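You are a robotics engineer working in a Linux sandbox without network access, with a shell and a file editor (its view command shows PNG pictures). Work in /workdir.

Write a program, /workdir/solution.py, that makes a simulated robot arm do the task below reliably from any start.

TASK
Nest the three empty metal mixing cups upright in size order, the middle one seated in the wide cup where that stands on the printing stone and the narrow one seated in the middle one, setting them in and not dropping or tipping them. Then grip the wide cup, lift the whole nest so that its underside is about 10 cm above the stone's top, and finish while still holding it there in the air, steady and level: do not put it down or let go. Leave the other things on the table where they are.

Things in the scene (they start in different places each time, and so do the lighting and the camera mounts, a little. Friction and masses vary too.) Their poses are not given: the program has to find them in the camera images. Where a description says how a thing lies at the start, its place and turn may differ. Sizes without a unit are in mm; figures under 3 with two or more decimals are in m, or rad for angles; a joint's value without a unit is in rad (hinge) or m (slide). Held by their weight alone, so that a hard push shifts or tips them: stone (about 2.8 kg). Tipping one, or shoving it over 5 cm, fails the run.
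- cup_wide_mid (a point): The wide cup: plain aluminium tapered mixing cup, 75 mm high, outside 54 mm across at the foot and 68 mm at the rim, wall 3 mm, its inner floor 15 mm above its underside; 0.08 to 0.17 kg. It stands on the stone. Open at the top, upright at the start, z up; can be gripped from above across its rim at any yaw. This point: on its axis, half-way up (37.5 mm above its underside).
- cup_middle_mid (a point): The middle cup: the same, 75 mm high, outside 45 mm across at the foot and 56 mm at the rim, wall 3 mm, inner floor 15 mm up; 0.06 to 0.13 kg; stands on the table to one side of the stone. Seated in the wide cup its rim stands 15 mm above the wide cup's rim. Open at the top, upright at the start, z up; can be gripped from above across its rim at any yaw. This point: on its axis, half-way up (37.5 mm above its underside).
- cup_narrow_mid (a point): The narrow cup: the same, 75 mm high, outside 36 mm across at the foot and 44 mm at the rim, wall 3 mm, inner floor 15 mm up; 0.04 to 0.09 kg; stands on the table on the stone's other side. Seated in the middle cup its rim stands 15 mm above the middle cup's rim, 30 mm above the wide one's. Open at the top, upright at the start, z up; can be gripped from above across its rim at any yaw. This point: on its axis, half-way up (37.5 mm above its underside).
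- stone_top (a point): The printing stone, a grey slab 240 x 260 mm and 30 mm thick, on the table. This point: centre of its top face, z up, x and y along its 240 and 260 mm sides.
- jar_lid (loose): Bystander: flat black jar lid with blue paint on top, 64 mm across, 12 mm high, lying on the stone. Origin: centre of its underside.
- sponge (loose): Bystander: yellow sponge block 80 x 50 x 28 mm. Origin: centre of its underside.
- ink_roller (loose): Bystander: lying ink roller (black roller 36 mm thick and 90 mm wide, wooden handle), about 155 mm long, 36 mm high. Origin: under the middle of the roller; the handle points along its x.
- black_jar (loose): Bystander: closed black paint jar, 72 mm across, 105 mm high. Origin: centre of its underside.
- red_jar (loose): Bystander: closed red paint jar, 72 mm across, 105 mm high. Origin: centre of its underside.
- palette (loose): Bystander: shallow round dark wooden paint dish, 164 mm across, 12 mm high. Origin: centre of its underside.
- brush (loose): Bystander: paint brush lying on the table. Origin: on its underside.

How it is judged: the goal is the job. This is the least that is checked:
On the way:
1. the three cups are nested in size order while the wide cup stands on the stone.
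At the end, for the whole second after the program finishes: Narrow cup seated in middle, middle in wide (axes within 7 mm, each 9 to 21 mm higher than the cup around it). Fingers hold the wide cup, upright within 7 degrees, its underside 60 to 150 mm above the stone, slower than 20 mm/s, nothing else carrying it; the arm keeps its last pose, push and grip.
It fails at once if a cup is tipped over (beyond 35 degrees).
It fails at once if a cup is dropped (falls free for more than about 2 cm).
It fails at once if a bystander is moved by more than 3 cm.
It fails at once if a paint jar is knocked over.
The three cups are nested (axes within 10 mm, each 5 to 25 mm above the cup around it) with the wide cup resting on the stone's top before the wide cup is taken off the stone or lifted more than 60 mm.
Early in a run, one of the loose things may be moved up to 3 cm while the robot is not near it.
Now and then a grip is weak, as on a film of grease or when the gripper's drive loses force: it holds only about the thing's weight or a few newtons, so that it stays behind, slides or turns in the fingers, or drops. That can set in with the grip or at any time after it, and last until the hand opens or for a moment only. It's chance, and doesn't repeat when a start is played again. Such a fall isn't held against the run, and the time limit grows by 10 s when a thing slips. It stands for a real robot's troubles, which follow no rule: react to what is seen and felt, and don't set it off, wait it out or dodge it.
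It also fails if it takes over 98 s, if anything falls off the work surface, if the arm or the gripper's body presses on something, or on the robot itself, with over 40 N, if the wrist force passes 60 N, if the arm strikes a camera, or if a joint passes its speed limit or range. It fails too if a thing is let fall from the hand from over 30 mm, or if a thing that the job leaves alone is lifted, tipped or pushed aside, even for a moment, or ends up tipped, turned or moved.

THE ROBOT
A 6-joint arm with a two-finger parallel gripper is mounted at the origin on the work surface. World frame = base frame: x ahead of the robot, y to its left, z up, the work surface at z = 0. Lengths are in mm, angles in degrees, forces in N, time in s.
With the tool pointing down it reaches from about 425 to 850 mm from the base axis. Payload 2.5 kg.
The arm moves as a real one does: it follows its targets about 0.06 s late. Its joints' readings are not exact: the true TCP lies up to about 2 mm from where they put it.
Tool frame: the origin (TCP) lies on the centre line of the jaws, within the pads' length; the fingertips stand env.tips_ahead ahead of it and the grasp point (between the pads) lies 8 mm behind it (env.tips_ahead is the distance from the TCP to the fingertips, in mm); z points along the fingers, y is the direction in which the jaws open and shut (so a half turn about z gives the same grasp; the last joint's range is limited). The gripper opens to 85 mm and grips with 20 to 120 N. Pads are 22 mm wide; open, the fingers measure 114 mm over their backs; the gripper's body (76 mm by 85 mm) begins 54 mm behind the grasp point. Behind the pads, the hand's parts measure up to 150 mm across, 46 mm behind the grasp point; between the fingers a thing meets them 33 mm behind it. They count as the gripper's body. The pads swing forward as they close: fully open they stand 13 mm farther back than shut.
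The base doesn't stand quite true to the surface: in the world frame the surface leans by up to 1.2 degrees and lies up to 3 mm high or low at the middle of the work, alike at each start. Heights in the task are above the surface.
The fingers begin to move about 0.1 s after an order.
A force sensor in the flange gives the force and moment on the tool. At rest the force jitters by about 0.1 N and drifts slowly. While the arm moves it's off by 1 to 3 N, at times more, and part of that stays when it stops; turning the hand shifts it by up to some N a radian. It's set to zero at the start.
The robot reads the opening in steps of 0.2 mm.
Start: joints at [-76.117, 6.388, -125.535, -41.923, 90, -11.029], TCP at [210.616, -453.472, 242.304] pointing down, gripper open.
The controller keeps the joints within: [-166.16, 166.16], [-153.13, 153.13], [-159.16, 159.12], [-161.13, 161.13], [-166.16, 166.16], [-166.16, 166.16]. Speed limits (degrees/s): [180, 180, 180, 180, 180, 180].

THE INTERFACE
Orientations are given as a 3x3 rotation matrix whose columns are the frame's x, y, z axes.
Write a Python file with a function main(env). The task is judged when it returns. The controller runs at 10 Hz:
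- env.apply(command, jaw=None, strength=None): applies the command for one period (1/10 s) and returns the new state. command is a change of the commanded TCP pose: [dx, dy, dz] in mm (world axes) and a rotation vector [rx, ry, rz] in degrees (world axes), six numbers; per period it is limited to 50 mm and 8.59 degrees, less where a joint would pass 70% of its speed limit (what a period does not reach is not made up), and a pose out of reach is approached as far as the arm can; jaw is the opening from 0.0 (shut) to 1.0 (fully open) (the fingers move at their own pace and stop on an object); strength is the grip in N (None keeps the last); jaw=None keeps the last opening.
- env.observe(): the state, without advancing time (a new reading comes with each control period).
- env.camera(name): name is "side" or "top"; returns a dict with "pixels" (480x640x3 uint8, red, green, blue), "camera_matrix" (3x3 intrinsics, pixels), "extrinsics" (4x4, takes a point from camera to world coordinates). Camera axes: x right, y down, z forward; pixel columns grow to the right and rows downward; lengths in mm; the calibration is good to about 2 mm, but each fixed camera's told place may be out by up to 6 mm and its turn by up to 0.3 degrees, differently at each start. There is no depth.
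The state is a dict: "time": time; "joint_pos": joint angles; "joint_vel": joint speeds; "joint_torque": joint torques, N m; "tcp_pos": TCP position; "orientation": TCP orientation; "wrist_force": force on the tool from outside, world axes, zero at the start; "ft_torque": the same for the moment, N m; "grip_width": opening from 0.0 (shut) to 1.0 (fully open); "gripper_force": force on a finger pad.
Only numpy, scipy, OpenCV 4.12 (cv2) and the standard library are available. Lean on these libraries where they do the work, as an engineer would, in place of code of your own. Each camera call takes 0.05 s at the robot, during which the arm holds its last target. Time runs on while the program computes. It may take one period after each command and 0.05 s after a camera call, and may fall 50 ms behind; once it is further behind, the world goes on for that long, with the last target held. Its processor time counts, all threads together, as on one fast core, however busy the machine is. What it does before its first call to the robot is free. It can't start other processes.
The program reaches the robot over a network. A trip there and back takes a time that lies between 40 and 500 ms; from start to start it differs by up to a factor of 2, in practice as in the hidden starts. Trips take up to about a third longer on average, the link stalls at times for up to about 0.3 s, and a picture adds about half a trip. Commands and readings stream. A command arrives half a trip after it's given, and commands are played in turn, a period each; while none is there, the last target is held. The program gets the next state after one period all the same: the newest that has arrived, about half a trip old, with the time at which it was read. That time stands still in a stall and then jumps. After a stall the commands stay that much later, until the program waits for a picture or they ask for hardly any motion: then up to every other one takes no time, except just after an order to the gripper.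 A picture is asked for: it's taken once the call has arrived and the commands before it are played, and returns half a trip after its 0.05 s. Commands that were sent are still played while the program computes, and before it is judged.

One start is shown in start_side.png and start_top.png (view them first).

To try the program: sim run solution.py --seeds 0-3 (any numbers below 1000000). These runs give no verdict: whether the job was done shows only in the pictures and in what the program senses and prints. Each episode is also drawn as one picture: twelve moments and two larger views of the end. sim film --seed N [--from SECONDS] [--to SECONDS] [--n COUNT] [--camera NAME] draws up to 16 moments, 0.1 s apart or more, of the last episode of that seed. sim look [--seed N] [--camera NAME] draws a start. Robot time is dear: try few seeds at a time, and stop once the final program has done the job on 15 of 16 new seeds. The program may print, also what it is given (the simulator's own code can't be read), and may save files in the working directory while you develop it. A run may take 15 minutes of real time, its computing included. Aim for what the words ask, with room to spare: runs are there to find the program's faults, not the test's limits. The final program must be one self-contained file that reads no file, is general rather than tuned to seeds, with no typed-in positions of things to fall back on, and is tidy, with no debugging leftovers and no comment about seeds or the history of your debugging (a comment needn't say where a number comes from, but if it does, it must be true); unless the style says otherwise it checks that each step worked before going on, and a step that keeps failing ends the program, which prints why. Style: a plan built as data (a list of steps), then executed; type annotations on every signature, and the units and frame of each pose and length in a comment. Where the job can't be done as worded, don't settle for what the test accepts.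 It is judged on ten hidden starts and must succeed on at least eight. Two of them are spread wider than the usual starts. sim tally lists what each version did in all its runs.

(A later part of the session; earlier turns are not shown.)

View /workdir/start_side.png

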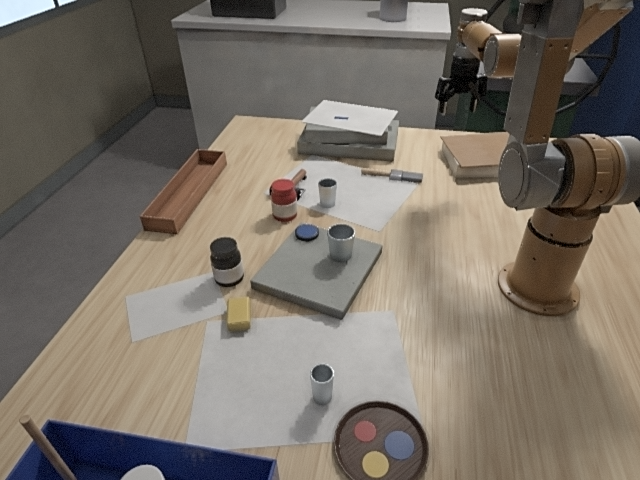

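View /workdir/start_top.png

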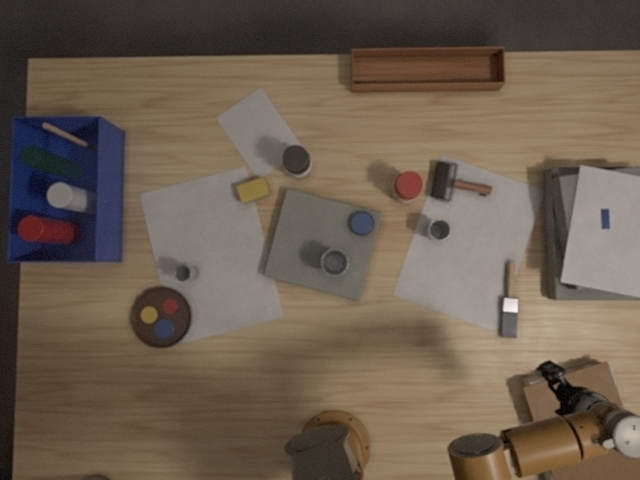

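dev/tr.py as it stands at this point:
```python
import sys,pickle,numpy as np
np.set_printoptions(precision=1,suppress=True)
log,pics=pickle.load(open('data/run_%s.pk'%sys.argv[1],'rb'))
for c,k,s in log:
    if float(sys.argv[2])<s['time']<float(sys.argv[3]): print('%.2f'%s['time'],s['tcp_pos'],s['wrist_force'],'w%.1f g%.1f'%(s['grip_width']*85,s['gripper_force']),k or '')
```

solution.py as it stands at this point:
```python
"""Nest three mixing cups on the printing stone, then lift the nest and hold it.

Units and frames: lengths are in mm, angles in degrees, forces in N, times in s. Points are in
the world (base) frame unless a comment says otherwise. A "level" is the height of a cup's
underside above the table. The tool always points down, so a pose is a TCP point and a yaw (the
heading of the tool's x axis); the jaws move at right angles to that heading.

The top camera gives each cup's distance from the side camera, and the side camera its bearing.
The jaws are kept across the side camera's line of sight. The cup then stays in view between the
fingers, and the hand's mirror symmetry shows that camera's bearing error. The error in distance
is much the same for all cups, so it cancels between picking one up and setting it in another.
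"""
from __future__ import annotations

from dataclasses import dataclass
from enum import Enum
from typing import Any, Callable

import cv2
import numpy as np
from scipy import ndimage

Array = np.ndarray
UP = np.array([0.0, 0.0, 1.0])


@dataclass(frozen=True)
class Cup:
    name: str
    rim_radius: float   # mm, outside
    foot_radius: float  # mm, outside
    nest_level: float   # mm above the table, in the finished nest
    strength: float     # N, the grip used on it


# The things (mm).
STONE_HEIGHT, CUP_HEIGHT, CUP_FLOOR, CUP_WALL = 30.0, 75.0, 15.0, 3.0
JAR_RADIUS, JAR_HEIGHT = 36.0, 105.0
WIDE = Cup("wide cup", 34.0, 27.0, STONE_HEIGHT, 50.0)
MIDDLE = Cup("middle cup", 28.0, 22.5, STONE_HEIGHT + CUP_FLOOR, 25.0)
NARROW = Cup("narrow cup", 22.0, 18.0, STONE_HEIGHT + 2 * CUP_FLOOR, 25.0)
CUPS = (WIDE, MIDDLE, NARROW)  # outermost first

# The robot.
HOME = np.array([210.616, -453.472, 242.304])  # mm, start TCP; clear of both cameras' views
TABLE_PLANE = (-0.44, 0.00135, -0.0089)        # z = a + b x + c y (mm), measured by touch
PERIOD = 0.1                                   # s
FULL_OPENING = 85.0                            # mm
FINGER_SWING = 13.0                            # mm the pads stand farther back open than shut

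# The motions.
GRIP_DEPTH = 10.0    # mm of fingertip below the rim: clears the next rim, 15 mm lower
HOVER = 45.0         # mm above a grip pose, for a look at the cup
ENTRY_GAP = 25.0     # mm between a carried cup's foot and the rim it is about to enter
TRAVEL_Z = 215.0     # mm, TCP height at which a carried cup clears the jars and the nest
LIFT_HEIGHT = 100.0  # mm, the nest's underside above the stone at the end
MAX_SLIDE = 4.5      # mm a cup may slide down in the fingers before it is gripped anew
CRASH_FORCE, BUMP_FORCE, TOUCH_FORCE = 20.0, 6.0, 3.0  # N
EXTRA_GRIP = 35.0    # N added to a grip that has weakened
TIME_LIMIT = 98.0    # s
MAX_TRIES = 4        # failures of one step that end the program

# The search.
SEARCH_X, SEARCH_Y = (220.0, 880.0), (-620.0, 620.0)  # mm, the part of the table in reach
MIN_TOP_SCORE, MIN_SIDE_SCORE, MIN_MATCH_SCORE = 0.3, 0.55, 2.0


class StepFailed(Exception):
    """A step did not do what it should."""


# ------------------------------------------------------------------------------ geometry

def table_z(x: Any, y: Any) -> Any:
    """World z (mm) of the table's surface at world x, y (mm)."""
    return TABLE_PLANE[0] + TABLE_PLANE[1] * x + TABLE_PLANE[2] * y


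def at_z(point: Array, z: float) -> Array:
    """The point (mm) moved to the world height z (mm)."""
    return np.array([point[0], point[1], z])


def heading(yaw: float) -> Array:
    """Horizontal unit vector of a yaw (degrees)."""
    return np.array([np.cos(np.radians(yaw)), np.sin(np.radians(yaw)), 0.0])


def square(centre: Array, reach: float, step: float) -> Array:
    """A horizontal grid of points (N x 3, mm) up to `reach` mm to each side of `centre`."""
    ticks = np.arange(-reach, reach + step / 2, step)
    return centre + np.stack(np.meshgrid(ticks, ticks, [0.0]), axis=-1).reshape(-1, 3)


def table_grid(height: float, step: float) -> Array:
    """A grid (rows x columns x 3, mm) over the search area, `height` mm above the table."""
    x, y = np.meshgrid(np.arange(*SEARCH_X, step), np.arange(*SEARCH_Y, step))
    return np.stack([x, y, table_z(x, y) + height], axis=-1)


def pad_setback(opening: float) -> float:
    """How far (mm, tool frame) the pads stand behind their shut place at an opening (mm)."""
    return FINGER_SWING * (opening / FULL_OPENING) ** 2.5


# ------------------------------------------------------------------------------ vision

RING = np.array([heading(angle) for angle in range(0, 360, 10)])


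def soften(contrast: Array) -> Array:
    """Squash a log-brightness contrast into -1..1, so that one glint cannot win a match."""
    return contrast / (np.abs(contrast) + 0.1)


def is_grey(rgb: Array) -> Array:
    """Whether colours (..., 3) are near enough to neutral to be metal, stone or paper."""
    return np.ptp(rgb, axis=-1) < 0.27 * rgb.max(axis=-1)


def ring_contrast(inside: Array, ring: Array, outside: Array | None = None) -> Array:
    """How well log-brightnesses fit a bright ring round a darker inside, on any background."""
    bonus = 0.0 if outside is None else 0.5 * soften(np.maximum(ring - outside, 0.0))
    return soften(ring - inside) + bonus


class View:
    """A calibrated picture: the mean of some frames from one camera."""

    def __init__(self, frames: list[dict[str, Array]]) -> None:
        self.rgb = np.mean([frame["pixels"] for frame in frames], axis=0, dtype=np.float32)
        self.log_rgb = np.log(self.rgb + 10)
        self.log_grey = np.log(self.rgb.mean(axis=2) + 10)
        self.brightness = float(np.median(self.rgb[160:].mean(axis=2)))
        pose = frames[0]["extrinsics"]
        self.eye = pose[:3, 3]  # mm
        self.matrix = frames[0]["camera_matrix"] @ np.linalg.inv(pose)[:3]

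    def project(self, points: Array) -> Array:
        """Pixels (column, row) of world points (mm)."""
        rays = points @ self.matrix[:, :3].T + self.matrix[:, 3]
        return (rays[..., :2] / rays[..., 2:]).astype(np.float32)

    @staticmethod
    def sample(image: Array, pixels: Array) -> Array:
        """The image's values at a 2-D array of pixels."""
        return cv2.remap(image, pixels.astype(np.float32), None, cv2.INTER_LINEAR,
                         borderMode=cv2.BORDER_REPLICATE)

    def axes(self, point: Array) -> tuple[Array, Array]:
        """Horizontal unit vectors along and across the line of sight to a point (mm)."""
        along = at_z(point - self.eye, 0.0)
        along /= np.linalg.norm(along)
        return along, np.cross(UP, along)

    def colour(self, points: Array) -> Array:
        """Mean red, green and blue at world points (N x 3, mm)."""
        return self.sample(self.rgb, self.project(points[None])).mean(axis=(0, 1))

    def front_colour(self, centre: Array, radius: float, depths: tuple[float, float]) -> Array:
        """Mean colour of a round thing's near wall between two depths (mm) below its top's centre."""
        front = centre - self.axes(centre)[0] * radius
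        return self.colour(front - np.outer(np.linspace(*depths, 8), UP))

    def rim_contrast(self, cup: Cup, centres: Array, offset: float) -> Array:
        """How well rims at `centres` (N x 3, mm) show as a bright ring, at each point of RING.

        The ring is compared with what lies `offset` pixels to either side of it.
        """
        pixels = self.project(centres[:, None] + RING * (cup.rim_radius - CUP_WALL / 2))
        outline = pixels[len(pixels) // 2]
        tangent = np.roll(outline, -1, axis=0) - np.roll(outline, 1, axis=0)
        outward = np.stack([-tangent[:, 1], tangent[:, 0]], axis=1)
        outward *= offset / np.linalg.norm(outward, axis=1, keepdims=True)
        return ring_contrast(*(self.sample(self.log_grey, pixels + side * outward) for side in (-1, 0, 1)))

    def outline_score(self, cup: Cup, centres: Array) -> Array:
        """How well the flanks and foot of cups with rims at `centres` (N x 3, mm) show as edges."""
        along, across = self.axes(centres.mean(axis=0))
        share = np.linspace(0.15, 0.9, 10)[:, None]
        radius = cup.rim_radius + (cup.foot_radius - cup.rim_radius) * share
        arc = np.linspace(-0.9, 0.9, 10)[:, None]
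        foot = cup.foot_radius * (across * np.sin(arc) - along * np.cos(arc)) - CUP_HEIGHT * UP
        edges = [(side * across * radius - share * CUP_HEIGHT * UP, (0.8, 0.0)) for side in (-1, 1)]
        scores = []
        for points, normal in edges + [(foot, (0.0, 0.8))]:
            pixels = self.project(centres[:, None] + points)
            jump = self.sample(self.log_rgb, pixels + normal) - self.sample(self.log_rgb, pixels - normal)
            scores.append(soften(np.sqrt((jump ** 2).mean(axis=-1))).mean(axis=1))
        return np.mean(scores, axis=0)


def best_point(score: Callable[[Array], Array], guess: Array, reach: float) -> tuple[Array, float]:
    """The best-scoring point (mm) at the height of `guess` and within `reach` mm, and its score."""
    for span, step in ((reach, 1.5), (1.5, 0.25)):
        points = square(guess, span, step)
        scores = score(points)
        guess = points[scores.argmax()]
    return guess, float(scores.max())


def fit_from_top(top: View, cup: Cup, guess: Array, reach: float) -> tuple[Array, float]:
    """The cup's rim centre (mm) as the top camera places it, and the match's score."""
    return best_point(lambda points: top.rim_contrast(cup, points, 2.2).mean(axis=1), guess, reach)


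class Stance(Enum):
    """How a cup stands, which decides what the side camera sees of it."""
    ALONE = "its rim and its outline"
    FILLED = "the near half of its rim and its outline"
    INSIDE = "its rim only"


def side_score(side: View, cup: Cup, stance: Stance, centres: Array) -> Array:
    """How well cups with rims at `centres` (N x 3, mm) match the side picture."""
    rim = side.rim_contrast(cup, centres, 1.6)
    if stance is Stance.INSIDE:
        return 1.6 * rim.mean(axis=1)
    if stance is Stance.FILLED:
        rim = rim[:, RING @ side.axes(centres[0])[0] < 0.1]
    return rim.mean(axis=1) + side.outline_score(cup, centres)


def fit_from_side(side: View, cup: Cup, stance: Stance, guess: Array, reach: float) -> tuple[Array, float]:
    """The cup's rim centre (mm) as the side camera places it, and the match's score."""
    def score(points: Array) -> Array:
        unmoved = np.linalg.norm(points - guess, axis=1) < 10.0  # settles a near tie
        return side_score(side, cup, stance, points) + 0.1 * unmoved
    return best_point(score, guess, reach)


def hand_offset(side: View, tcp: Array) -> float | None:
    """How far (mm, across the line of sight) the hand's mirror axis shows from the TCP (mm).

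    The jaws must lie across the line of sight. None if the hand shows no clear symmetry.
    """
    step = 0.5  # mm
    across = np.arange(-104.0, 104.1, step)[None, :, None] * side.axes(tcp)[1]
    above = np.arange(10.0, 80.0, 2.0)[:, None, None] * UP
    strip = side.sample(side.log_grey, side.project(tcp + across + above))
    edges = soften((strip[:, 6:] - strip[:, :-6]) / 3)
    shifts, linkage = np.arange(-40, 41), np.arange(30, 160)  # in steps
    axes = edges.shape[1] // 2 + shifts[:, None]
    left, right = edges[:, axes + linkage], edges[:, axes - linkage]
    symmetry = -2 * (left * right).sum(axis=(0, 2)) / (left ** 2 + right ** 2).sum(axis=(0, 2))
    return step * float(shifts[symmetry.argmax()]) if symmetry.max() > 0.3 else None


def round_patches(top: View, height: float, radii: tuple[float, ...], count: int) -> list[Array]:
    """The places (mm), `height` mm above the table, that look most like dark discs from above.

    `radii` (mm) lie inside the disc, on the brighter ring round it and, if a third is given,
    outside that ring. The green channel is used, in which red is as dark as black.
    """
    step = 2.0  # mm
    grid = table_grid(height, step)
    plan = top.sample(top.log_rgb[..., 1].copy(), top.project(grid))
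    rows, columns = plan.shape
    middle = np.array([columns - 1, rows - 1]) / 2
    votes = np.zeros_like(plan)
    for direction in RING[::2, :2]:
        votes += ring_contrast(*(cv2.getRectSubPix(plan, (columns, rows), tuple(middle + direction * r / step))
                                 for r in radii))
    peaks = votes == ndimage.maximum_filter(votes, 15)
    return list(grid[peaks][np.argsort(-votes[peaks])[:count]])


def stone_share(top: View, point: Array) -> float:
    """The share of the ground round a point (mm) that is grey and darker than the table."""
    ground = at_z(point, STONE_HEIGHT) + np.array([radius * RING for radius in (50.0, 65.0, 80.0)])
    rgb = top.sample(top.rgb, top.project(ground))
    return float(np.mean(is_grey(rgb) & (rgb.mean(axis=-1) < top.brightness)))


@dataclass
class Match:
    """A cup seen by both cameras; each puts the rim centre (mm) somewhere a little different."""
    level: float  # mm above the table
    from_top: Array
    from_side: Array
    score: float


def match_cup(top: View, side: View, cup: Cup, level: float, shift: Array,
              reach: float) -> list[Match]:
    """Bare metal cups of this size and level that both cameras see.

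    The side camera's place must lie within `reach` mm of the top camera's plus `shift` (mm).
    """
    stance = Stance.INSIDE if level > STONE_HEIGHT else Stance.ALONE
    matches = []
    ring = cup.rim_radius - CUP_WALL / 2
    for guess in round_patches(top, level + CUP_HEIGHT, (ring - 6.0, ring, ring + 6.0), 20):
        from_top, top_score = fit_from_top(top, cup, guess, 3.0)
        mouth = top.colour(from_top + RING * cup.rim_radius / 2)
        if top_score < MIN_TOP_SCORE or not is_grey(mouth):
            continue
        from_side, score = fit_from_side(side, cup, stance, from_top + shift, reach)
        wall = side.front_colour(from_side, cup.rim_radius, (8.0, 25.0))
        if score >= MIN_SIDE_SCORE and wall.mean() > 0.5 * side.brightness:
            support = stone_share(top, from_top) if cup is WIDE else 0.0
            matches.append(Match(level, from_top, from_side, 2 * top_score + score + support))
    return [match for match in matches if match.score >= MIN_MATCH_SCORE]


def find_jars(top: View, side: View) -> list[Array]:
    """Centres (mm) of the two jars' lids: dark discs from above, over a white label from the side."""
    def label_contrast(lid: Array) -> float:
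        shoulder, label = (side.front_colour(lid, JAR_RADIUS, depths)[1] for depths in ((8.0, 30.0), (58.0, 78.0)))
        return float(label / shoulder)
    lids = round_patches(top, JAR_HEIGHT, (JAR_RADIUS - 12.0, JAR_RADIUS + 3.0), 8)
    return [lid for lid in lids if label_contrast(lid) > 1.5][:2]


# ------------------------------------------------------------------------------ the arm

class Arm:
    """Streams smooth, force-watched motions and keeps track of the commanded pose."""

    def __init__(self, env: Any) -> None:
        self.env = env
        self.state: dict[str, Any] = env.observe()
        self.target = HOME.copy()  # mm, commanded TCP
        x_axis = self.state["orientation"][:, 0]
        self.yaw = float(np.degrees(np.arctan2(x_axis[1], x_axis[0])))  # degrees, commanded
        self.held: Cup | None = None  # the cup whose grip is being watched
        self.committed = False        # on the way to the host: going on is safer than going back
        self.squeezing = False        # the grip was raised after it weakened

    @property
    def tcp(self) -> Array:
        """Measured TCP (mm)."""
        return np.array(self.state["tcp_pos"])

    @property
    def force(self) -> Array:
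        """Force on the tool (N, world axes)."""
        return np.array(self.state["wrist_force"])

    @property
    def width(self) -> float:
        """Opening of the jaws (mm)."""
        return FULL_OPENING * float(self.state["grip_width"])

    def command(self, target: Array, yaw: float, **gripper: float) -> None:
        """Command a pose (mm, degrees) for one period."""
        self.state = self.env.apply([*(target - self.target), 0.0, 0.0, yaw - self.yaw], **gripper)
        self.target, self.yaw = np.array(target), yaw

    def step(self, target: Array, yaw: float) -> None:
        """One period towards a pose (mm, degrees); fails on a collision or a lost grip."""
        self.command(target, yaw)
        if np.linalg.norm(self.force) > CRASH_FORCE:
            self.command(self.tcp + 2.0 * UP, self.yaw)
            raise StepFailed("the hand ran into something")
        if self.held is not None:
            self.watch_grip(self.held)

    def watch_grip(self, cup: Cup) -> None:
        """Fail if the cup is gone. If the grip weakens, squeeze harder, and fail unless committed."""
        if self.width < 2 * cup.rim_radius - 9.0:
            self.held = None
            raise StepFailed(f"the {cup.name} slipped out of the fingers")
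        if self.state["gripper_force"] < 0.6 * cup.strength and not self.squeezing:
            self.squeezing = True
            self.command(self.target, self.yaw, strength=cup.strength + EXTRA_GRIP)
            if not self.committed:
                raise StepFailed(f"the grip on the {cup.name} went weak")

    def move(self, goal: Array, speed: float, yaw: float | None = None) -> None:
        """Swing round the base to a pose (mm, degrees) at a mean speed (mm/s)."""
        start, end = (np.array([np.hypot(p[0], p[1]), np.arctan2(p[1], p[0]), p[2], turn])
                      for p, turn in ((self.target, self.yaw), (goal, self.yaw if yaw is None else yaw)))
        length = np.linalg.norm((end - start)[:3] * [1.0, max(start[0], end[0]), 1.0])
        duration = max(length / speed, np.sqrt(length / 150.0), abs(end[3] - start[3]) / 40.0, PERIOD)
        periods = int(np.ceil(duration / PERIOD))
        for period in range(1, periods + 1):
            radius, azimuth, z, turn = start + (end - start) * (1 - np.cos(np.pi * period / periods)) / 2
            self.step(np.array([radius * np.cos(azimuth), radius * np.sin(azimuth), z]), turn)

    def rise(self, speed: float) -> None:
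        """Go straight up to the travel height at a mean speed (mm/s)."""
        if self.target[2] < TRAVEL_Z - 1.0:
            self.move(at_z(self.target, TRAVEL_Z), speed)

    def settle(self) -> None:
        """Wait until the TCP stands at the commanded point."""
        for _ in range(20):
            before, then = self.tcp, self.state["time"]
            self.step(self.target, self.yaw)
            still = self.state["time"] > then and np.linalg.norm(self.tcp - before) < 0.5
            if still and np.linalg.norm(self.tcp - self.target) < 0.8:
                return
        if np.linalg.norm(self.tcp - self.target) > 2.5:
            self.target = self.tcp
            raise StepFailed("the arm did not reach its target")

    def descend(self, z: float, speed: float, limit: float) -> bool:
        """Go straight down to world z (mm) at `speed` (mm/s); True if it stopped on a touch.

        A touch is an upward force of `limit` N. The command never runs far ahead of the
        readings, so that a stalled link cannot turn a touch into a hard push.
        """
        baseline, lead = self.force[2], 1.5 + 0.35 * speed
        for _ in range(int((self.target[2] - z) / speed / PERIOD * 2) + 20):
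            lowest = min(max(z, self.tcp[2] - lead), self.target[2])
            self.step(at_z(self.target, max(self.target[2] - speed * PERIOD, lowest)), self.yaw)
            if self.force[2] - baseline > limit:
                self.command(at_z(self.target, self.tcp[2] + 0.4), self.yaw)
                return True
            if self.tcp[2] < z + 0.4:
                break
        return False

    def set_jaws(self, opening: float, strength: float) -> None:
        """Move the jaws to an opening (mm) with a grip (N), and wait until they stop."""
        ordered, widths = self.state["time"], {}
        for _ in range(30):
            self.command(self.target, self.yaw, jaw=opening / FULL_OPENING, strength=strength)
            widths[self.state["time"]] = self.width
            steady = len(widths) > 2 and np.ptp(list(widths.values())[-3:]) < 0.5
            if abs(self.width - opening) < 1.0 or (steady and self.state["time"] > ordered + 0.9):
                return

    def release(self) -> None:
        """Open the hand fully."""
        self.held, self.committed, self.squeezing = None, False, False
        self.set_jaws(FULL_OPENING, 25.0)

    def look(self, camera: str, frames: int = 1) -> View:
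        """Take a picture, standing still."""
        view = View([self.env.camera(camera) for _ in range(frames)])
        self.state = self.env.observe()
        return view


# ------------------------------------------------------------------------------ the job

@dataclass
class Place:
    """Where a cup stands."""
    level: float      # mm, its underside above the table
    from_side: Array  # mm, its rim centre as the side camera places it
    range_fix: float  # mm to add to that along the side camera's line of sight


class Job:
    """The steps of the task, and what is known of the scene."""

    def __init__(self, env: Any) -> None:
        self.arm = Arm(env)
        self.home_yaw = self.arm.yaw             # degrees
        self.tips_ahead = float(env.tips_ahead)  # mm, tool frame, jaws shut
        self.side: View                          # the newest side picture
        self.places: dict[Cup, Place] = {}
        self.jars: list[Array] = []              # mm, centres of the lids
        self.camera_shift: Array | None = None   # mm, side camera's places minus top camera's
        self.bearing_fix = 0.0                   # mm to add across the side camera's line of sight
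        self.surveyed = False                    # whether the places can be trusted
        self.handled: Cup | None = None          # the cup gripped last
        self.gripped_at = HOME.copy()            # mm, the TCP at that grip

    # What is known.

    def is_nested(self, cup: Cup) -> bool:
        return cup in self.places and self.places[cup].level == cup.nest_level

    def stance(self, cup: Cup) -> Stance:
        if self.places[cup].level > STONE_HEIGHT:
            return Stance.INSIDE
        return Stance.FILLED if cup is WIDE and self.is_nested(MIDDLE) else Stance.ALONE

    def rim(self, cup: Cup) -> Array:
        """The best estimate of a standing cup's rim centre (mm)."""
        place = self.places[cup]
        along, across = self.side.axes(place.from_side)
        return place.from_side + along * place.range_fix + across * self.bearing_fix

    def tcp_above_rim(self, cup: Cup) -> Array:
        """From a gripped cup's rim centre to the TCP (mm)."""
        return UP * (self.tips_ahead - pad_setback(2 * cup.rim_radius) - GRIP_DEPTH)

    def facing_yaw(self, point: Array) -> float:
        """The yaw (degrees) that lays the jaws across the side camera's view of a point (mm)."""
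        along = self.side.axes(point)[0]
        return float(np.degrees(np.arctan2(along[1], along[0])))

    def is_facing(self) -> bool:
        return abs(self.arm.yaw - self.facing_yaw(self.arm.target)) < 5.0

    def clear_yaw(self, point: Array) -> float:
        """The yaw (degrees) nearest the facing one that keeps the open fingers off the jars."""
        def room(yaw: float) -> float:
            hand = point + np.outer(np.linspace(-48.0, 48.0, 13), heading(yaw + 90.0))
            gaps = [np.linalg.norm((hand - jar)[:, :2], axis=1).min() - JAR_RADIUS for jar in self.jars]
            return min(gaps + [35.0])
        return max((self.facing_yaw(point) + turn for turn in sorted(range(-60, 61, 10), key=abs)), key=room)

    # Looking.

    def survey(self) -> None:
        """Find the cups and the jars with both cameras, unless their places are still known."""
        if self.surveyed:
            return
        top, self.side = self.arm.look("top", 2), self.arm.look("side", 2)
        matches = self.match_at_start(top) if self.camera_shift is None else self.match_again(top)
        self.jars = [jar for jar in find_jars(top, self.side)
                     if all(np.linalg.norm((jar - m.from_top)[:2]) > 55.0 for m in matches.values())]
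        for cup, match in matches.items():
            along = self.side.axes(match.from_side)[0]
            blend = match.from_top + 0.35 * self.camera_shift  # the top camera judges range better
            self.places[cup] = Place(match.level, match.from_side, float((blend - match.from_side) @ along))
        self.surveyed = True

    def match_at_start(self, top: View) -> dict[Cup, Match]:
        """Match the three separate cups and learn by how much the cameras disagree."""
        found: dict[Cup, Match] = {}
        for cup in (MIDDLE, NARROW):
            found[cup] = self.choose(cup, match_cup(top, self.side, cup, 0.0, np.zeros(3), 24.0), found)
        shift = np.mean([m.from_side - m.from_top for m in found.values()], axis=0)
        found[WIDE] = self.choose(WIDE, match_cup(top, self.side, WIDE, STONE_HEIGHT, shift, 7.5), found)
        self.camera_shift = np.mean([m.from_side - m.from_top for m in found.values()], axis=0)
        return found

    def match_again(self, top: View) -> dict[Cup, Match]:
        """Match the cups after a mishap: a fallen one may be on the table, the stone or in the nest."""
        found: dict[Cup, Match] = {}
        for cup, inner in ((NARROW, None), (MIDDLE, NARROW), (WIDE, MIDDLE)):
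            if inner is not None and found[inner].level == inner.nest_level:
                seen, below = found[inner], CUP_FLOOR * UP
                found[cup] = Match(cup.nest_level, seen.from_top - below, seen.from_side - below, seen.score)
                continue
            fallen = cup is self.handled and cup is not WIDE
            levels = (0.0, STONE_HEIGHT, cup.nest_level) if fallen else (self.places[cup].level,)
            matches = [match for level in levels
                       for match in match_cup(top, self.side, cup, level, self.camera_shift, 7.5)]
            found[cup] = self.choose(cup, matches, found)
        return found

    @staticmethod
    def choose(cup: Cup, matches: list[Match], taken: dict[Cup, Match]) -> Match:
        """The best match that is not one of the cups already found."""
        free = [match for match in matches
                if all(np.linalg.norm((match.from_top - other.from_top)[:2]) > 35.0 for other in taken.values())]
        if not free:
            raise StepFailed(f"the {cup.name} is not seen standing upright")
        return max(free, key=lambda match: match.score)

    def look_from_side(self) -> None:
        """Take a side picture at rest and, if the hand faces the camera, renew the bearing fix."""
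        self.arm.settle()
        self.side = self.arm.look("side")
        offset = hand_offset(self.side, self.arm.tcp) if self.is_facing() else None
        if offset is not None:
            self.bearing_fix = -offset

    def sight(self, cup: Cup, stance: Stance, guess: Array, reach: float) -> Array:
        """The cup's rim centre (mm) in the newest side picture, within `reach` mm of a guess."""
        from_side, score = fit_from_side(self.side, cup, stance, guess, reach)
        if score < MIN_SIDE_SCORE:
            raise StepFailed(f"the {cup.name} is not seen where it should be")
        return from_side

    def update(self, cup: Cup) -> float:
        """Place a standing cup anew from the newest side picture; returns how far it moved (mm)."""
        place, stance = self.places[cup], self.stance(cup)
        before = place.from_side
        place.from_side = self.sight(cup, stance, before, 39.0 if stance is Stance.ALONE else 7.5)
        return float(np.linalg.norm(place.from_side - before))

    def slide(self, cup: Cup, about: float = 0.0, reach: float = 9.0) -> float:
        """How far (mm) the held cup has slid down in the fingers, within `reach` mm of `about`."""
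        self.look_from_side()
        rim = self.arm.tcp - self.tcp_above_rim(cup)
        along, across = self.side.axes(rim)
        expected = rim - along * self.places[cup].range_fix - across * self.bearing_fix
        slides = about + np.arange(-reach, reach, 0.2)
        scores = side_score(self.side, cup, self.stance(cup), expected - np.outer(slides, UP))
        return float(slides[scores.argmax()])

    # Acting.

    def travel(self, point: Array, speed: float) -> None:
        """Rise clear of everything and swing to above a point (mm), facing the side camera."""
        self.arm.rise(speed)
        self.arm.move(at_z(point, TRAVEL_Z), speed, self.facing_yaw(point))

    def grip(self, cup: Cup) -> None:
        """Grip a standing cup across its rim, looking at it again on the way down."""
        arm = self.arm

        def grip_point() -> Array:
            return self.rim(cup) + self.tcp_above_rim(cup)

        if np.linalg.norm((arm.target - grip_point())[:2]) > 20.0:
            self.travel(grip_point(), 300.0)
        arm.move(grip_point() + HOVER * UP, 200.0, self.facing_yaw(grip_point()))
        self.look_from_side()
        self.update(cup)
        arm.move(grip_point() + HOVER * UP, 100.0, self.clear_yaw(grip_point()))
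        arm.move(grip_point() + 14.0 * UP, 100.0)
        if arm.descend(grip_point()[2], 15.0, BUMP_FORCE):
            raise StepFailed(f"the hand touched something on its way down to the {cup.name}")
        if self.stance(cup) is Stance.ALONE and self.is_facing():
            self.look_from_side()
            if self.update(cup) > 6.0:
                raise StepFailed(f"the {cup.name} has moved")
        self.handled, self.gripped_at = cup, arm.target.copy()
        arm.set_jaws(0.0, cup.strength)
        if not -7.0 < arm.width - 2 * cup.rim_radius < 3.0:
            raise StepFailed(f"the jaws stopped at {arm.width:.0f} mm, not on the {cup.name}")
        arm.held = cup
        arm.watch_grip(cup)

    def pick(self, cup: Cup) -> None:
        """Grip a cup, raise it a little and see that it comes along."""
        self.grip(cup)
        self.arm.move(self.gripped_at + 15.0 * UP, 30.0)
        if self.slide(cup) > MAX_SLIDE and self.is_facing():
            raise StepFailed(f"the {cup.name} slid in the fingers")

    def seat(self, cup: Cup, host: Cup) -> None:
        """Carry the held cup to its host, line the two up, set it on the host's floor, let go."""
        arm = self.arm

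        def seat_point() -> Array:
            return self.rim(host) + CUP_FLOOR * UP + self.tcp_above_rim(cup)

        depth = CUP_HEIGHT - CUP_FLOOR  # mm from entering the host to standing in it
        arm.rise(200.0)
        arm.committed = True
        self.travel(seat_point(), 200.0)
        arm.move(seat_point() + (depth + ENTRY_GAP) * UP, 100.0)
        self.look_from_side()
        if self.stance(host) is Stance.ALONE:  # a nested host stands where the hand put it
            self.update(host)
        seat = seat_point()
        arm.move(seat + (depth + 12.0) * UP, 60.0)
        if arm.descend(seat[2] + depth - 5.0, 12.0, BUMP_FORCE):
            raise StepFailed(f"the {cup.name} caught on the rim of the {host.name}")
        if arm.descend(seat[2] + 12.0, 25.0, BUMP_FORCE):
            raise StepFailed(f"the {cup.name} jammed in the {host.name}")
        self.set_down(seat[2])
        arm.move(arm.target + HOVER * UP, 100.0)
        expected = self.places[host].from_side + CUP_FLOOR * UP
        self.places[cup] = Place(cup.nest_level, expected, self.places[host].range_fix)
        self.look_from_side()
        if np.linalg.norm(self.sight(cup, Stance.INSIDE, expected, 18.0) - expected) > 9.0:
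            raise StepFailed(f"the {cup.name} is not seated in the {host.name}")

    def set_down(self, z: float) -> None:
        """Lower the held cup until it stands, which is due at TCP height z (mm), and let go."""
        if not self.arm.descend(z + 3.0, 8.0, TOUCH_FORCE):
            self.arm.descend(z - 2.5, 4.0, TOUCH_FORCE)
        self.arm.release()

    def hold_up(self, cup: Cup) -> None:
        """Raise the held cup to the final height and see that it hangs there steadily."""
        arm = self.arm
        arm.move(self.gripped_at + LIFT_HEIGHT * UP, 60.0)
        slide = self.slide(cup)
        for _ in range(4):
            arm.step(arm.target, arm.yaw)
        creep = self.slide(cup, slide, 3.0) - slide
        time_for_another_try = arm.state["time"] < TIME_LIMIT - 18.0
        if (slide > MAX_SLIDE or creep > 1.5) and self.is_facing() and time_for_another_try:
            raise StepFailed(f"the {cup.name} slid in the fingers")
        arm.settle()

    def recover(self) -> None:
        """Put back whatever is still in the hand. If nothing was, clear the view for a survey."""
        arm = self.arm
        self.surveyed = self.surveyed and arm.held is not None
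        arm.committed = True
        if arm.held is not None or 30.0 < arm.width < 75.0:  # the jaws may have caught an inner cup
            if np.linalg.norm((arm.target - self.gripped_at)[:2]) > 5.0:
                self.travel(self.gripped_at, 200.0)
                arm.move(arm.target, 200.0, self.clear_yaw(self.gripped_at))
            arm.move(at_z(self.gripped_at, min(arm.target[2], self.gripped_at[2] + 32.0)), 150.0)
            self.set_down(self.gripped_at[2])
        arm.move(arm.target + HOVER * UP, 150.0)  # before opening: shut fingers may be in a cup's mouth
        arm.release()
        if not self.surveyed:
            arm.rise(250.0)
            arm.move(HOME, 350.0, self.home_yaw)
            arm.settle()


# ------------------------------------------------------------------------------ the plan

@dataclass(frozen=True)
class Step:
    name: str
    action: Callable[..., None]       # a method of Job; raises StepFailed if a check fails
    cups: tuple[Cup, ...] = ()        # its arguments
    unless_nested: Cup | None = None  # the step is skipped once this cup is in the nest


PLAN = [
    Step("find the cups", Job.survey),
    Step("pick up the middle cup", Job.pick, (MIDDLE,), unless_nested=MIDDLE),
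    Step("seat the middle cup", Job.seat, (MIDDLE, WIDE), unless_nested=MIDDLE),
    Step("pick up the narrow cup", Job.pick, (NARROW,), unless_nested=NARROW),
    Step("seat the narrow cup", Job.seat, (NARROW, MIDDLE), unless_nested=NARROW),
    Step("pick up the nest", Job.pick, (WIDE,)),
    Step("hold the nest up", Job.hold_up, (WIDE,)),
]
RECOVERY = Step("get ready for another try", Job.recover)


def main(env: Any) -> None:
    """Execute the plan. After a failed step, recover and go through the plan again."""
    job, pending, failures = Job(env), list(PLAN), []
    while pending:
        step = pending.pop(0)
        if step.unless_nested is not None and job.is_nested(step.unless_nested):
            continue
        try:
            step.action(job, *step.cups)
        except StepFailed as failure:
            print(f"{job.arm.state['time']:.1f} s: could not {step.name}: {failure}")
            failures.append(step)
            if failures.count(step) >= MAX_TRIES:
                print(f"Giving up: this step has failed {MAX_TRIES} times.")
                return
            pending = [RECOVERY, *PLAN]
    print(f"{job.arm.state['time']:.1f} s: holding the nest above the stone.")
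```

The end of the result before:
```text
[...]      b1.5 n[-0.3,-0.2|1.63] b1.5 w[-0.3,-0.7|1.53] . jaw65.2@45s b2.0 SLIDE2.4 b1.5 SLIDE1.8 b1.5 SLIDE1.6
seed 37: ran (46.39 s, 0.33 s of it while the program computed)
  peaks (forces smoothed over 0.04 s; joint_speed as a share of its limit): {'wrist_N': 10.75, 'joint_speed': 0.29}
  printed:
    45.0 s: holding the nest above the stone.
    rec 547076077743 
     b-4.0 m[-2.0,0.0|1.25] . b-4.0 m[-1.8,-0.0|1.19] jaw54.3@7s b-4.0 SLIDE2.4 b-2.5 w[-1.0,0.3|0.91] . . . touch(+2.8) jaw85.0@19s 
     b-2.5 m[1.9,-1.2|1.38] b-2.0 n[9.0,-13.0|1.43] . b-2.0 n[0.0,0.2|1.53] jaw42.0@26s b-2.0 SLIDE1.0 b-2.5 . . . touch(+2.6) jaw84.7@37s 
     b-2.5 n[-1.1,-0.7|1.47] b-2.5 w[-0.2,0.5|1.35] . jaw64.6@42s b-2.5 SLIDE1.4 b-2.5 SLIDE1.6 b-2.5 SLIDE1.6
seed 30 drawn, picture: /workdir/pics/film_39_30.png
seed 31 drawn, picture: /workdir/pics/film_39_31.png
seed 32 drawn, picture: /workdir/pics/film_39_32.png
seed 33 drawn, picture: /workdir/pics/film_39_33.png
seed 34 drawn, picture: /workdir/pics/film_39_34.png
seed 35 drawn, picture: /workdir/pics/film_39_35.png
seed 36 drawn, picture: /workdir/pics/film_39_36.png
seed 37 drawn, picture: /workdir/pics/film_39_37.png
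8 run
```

```bash
cd /workdir; python3 - <<'E'
s=open('solution.py').read()
a='''            self.command(self.tcp + 2.0 * UP, self.yaw)
            raise'''
assert a in s
s=s.replace(a,'''            relief = self.tcp + 3.0 * UP
            for _ in range(5):
                self.command(relief, self.yaw)
            raise''')
open('solution.py','w').write(s)
E
cat > dev/inj.py <<'E'
_cmd=Arm.command; _st={'n':-1}
def _command(self,target,yaw,**g):
    if _st['n']<0 and self.held is not None and (COND):
        _st['n']=0; _st['w']=self.width; _L.append('INJECT@%.1f'%self.state['time'])
    if 0<=_st['n']<4:
        g['jaw']=(_st['w']+5)/85 if _st['n']<3 else 0.; _st['n']+=1
    _cmd(self,target,yaw,**g)
Arm.command=_command
E
i=0
for c in "self.held is MIDDLE and 90<self.tcp[2]<130" "self.held is NARROW and self.committed and abs(self.tcp[1])<120 and self.tcp[2]<200" "self.held is WIDE and self.tcp[2]>102" "self.held is WIDE and self.tcp[2]>170"; do i=$((i+1)); (cat solution.py dev/tail.py; sed "s/COND/$c/" dev/inj.py) > dev/inj$i.py; echo "== $c"; sim run dev/inj$i.py --seeds $((39+i)); done
```

```text
== self.held is MIDDLE and 90<self.tcp[2]<130
seed 40: ran (68.95 s, 1.38 s of it while the program computed)
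  peaks (forces smoothed over 0.04 s; joint_speed as a share of its limit): {'wrist_N': 12.06, 'joint_speed': 0.28}
  printed:
    8.6 s: could not seat the middle cup: the grip on the middle cup went weak
    8.9 s: could not get ready for another try: the middle cup slipped out of the fingers
    26.7 s: could not pick up the middle cup: the middle cup has moved
    40.0 s: could not pick up the middle cup: the jaws stopped at 65 mm, not on the middle cup
    53.9 s: could not pick up the middle cup: the jaws stopped at 66 mm, not on the middle cup
    67.6 s: could not pick up the middle cup: the jaws stopped at 66 mm, not on the middle cup
    Giving up: this step has failed 4 times.
    rec 640568191420 
     b1.5 m[-0.2,0.0|1.46] . b1.5 m[-0.5,0.1|1.31] jaw54.5@7s b2.0 SLIDE-0.6 INJECT@8.3 . . jaw84.8@15s 
     jaw85.0@16s b0.5 m[2.0,-0.5|0.89] . b0.5 m[-4.5,8.4|0.85] jaw85.0@27s b0.5 m[8.1,0.2|0.88] . b0.5 m[1.9,3.0|0.85] jaw64.8@40s . touch(+3.4) jaw85.0@41s 
     jaw85.0@42s b0.5 m[1.3,-0.7|0.87] . b0.5 m[-1.6,5.7|0.86] jaw65.7@54s . touch(+3.3) jaw85.0@55s 
     jaw85.0@56s b0.5 m[2.2,-0.5|0.85] . b-0.0 m[-0.6,-0.1|0.89] jaw65.5@68s
seed 40 drawn, picture: /workdir/pics/film_40_40.png
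1 run
== self.held is NARROW and self.committed and abs(self.tcp[1])<120 and self.tcp[2]<200
seed 41: ran (50.41 s, 0.39 s of it while the program computed)
  peaks (forces smoothed over 0.04 s; joint_speed as a share of its limit): {'wrist_N': 9.37, 'joint_speed': 0.35}
  printed:
    33.8 s: could not seat the narrow cup: the narrow cup slipped out of the fingers
    49.0 s: holding the nest above the stone.
    rec 702795455271 
     b0.5 m[-0.1,-0.7|1.48] . b0.5 m[0.5,0.4|1.47] jaw54.3@7s b0.5 SLIDE1.6 b1.5 w[-0.2,-0.7|1.11] . . . touch(+2.9) jaw85.0@20s 
     b1.5 m[2.2,0.6|1.46] b1.5 n[0.1,0.7|1.18] . b1.5 n[0.2,-0.3|1.18] jaw42.0@28s b1.0 SLIDE-1.0 b1.5 INJECT@33.1 jaw85.0@35s b1.5 w[-4.2,-0.7|1.36] . jaw65.2@45s b1.5 SLIDE1.8 b1.5 SLIDE2.4 b1.5 SLIDE2.6
seed 41 drawn, picture: /workdir/pics/film_41_41.png
1 run
== self.held is WIDE and self.tcp[2]>102
seed 42: ran (64.74 s, 0.37 s of it while the program computed)
  peaks (forces smoothed over 0.04 s; joint_speed as a share of its limit): {'wrist_N': 21.89, 'joint_speed': 0.34}
  printed:
    48.1 s: could not pick up the nest: the grip on the wide cup went weak
    48.4 s: could not get ready for another try: the wide cup slipped out of the fingers
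    63.3 s: holding the nest above the stone.
    rec 762316996323 
     b-3.5 m[-17.8,-21.3|1.66] . b-3.5 m[0.0,0.0|1.68] jaw54.3@10s b-3.5 SLIDE0.8 b-3.0 w[-2.3,-0.2|1.39] . . . touch(+3.0) jaw85.0@23s 
     b-3.0 m[-0.5,-0.2|1.51] b-3.5 n[-3.1,-0.3|1.54] . b-3.5 n[-0.0,-0.2|1.53] jaw41.5@31s b-4.0 SLIDE-0.2 b-3.0 . . . touch(+2.6) jaw84.8@42s 
     b-3.0 n[3.8,0.5|1.60] b-3.5 w[-1.3,-0.6|1.52] . jaw65.4@47s INJECT@47.7 touch(+13.6) jaw84.8@49s 
     jaw85.0@50s b-3.5 w[0.2,-0.3|1.52] . jaw65.4@60s b-3.5 SLIDE3.4 b-3.0 SLIDE1.8 b-3.0 SLIDE1.8
seed 42 drawn, picture: /workdir/pics/film_42_42.png
1 run
== self.held is WIDE and self.tcp[2]>170
seed 43: stopped at 98.01 s: out of time (98.01 s, 0.58 s of it while the program computed)
  peaks (forces smoothed over 0.04 s; joint_speed as a share of its limit): {'wrist_N': 9.09, 'joint_speed': 0.39}
  printed:
    48.4 s: could not hold the nest up: the grip on the wide cup went weak
    48.8 s: could not get ready for another try: the wide cup slipped out of the fingers
    66.2 s: could not pick up the nest: the jaws stopped at 0 mm, not on the wide cup
    76.7 s: could not pick up the nest: the jaws stopped at 0 mm, not on the wide cup
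    87.4 s: could not pick up the nest: the jaws stopped at 0 mm, not on the wide cup
    rec 827418868873 
     b3.0 m[19.7,-5.0|1.41] . b3.0 m[0.5,0.2|1.51] jaw53.9@10s b3.0 SLIDE-1.0 b4.0 w[0.2,-0.3|1.34] . . . touch(+2.5) jaw85.0@21s 
     b4.0 m[-2.8,-0.2|1.68] b5.5 n[-2.6,-0.8|1.44] . b5.5 n[2.6,1.3|1.44] jaw41.7@29s b6.0 SLIDE-0.2 b4.5 . . . touch(+2.7) jaw85.0@41s 
     b4.0 n[0.4,1.0|1.70] b4.0 w[-1.0,-0.1|1.51] . jaw64.4@46s b4.5 SLIDE0.6 INJECT@48.1 . . jaw85.0@56s 
     jaw85.0@56s b6.0 w[2.7,-4.0|0.89] . jaw0.0@66s jaw85.0@68s b6.0 w[4.4,-2.5|0.91] . jaw0.0@77s jaw84.7@78s b6.0 w[3.8,-0.1|0.87] . jaw0.2@87s jaw84.8@89s b6.0 w[5.2,-3.6|0.96] .
seed 43 drawn, picture: /workdir/pics/film_43_43.png
1 run
```

View /workdir/pics/film_40_40.png

View /workdir/pics/film_43_43.png

```bash
cd /workdir; python3 dev/tr.py 640568191420 8 10.5; python3 dev/tr.py 827418868873 48 50; python3 dev/tr.py 762316996323 47.6 49.5; sim film --seed 40 --from 8.3 --to 9.8 --n 16 --camera side
```

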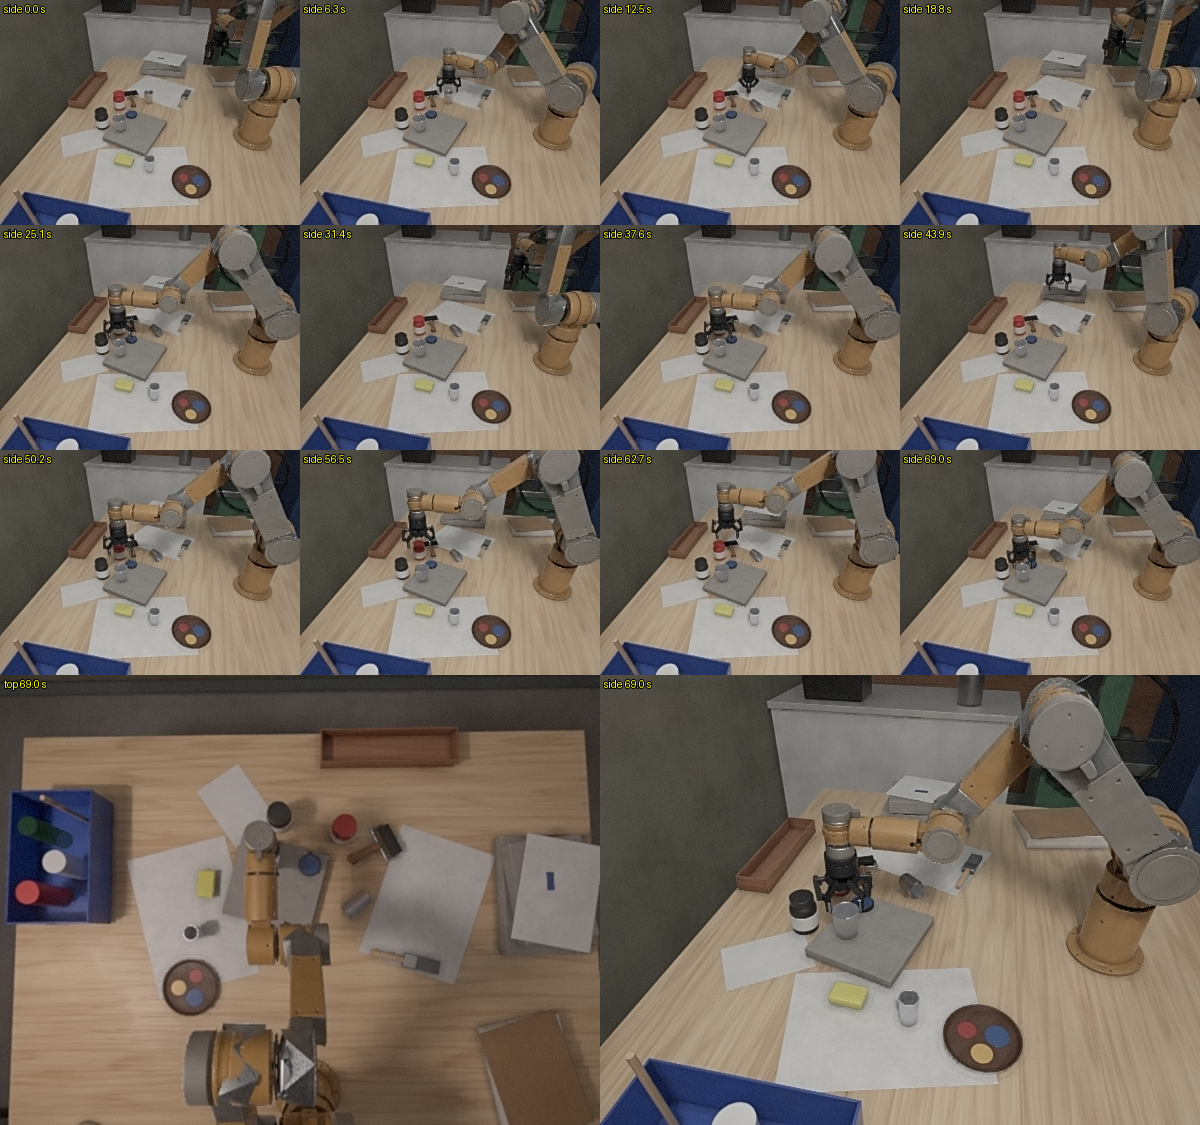

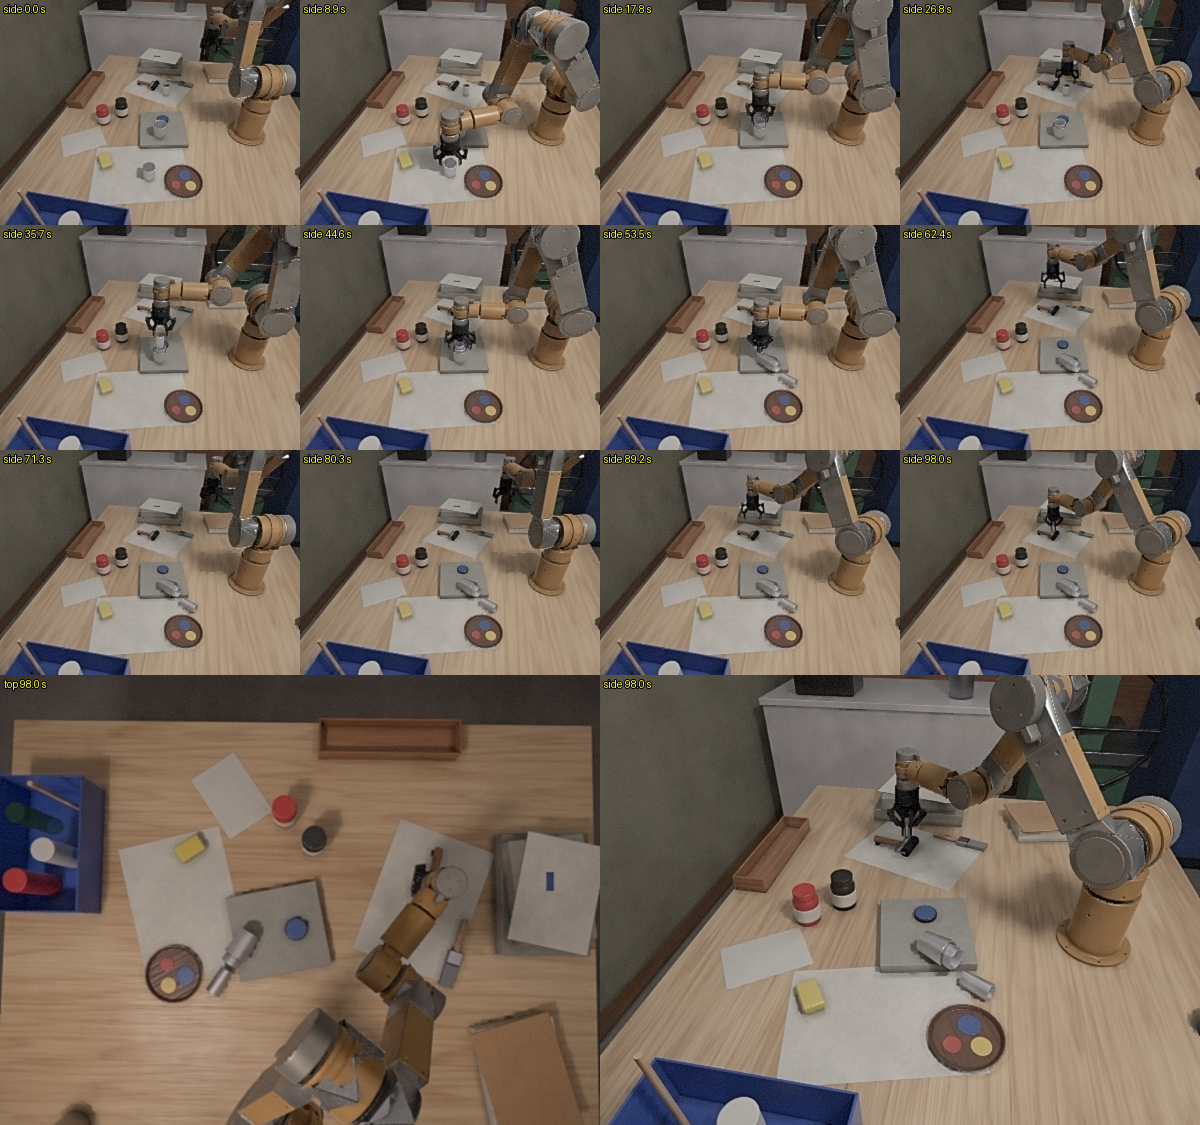

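```text
8.12 [ 582.6 -202.8   88.8] [ 0.3  0.  -0.4] w54.5 g26.5 
8.22 [ 581.8 -202.4   89.9] [ 0.6 -0.1 -1.5] w54.5 g26.5 
8.32 [ 581.7 -202.3   96.9] [ 1.1 -0.5 -2.3] w54.5 g26.5 
8.43 [ 581.6 -202.2  111.4] [-1.1  0.6 -2. ] w54.5 g26.5 {'jaw': 0.699572943931671}
8.51 [ 581.3 -202.2  124. ] [-0.5 -0.2 -2.7] w55.8 g3.7 {'jaw': 0.699572943931671}
8.62 [ 581.9 -202.3  145.3] [-0.4 -0.  -1. ] w59.4 g0.0 {'strength': 60.0, 'jaw': 0.699572943931671}
8.71 [ 585.2 -203.8  158.1] [ 1.8 -0.5  3.7] w59.4 g0.0 {'jaw': 0.0}
8.82 [ 582.1 -202.4  150.3] [ 0.5  0.6 -0.6] w57.1 g0.0 
8.92 [ 582.9 -203.   143.8] [ 0.3 -0.7  1.3] w42.6 g0.0 
9.03 [ 582.4 -202.5  130.8] [ 0.  -0.1  0.8] w26.4 g0.0 
9.12 [ 580.8 -201.8  122.6] [-0.6  0.3 -1.7] w11.5 g0.0 
9.22 [ 583.5 -203.3  121. ] [ 0.2 -0.5  2.3] w0.2 g0.0 
9.31 [ 582.7 -202.7  112.1] [-0.1 -0.1  0.1] w0.0 g0.0 
9.42 [ 581.7 -202.3  104.8] [-0.6 -0.  -0.1] w0.0 g0.0 
9.52 [ 582.2 -202.6  104.7] [-0.5 -0.8  0.1] w0.0 g0.0 
9.62 [ 582.5 -202.6  104.9] [-0.3  0.  -0.1] w0.0 g0.0 
9.72 [ 582.9 -202.9  104.9] [-0.   0.   0.3] w0.0 g0.0 
9.82 [ 582.7 -202.8  103.8] [ 0.  -0.2  0.2] w0.0 g0.0 
9.93 [ 582.7 -202.8  102.8] [0.5 0.3 0.1] w0.0 g0.0 
10.03 [ 582.7 -202.8  102. ] [ 0.1  0.  -0. ] w0.0 g0.0 
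10.12 [ 582.8 -202.8  101.1] [-0.2 -0.2  0.2] w0.0 g0.0 
10.22 [ 582.8 -202.8  100.4] [ 0.4 -0.1  0.5] w0.0 g0.0 
10.31 [ 582.8 -202.8   99.7] [-0.2 -0.   0.2] w0.0 g0.0 
10.43 [ 582.6 -202.8   98.6] [-0.2  0.4 -0.1] w0.0 g0.0 
48.05 [445.5 129.2 165.7] [ 0.5  0.1 -2.7] w64.4 g55.7 
48.15 [445.4 129.2 174.1] [-0.2  0.3 -2.3] w64.4 g55.7 
48.25 [445.3 129.2 181.6] [-0.4  0.2 -3.2] w64.4 g55.7 {'jaw': 0.8164816090370574}
48.35 [445.3 129.2 187.9] [ 0.1 -0.1 -2. ] w66.9 g3.8 {'jaw': 0.8164816090370574}
48.42 [446.1 129.3 192.2] [ 0.3 -0.5  1. ] w69.4 g0.0 {'strength': 85.0, 'jaw': 0.8164816090370574}
48.55 [446.5 129.3 195.3] [ 0.3 -0.5  0.2] w69.4 g0.0 {'jaw': 0.0}
48.65 [446.7 129.3 193.4] [-0.1  0.7  0.5] w67.1 g0.0 
48.75 [447.1 129.3 186.4] [ 0.3 -0.6 -0.2] w52.7 g0.0 
48.85 [446.9 129.2 174.3] [ 1.  -0.5  0.4] w37.6 g0.0 
48.95 [444.7 129.2 165.1] [-0.3 -0.2 -1.4] w22.5 g0.0 
49.05 [447.6 129.4 163.1] [-0.2 -0.2  1.2] w7.6 g0.0 
49.15 [447.4 129.3 154. ] [0.  0.5 0.3] w0.0 g0.0 
49.24 [447.1 129.3 144.4] [ 0.6 -0.9  0.3] w0.0 g0.0 
49.35 [446.7 129.3 134.8] [ 0.7 -0.1  0.2] w0.0 g0.0 
49.44 [446.3 129.3 130.6] [ 0.3 -0.1 -0.1] w0.0 g0.0 
49.55 [446.4 129.3 129.8] [-0.5 -0.3 -0.3] w0.0 g0.0 
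49.64 [446.7 129.2 130. ] [ 0.2 -0.8  0.2] w0.0 g0.0 
49.75 [446.5 129.2 129. ] [ 0.5 -0.7  0.3] w0.0 g0.0 
49.84 [446.2 129.2 127.9] [ 0.2 -0.2  0.3] w0.0 g0.0 
49.95 [446.1 129.2 126.9] [ 0.2 -0.3  0.1] w0.0 g0.0 
47.62 [ 469.3 -133.3  101.2] [ 1.8 -1.  -1.3] w65.4 g55.5 
47.73 [ 468.1 -132.7  104.3] [ 0.8 -0.9 -3.4] w65.2 g56.0 
47.81 [ 468.3 -132.8  108.5] [ 0.1 -1.3 -2.6] w65.2 g56.0 {'jaw': 0.8254745832759334}
47.92 [ 468.8 -133.1  113.6] [ 0.6 -0.8 -2.4] w65.2 g56.0 {'jaw': 0.8254745832759334}
48.04 [ 469.7 -133.5  115.7] [ 0.4 -0.4 -0. ] w70.1 g0.0 {'jaw': 0.8254745832759334}
48.13 [ 469.5 -133.5  115.5] [ 0.2 -0.2 -0.8] w70.1 g0.0 {'strength': 85.0, 'jaw': 0.0}
48.23 [ 469.6 -133.5  115.6] [ 0.7 -0.  -0.6] w70.1 g0.0 
48.33 [ 469.7 -133.6  115.6] [ 0.1  0.4 -0.4] w62.1 g0.1 
48.42 [ 470.6 -134.2  116.7] [-0.4 -0.8  8.1] w52.2 g89.2 
48.53 [ 470.9 -134.5  116.6] [-3.7 -0.5 14. ] w52.2 g89.4 
48.62 [ 471.3 -134.8  116.6] [-5.5  0.3 18. ] w52.2 g89.8 
48.73 [ 471.3 -134.8  116.6] [-6.9  1.  19.8] w52.2 g90.0 
48.84 [ 471.5 -134.7  116.6] [-0.8 -0.6 11.8] w52.2 g89.2 {'jaw': 1.0, 'strength': 25.0}
48.92 [ 469.6 -133.6  116.8] [-0.7 -0.8 -0.3] w52.2 g88.0 {'jaw': 1.0, 'strength': 25.0}
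49.04 [ 469.5 -133.6  117. ] [ 0.2 -0.5 -0.1] w62.7 g0.0 {'jaw': 1.0, 'strength': 25.0}
49.13 [ 469.4 -133.7  116.9] [ 0.1 -0.5 -0.3] w75.5 g0.0 {'jaw': 1.0, 'strength': 25.0}
49.23 [ 469.6 -133.6  117. ] [ 0.5 -0.6  0.4] w84.8 g0.0 {'jaw': 1.0, 'strength': 25.0}
49.23 [ 469.6 -133.6  117. ] [ 0.5 -0.6  0.4] w84.8 g0.0 
49.43 [ 469.4 -133.4  116.8] [ 0.6 -0.5 -0.2] w85.0 g0.0 
picture: /workdir/pics/part_2_40.png
```

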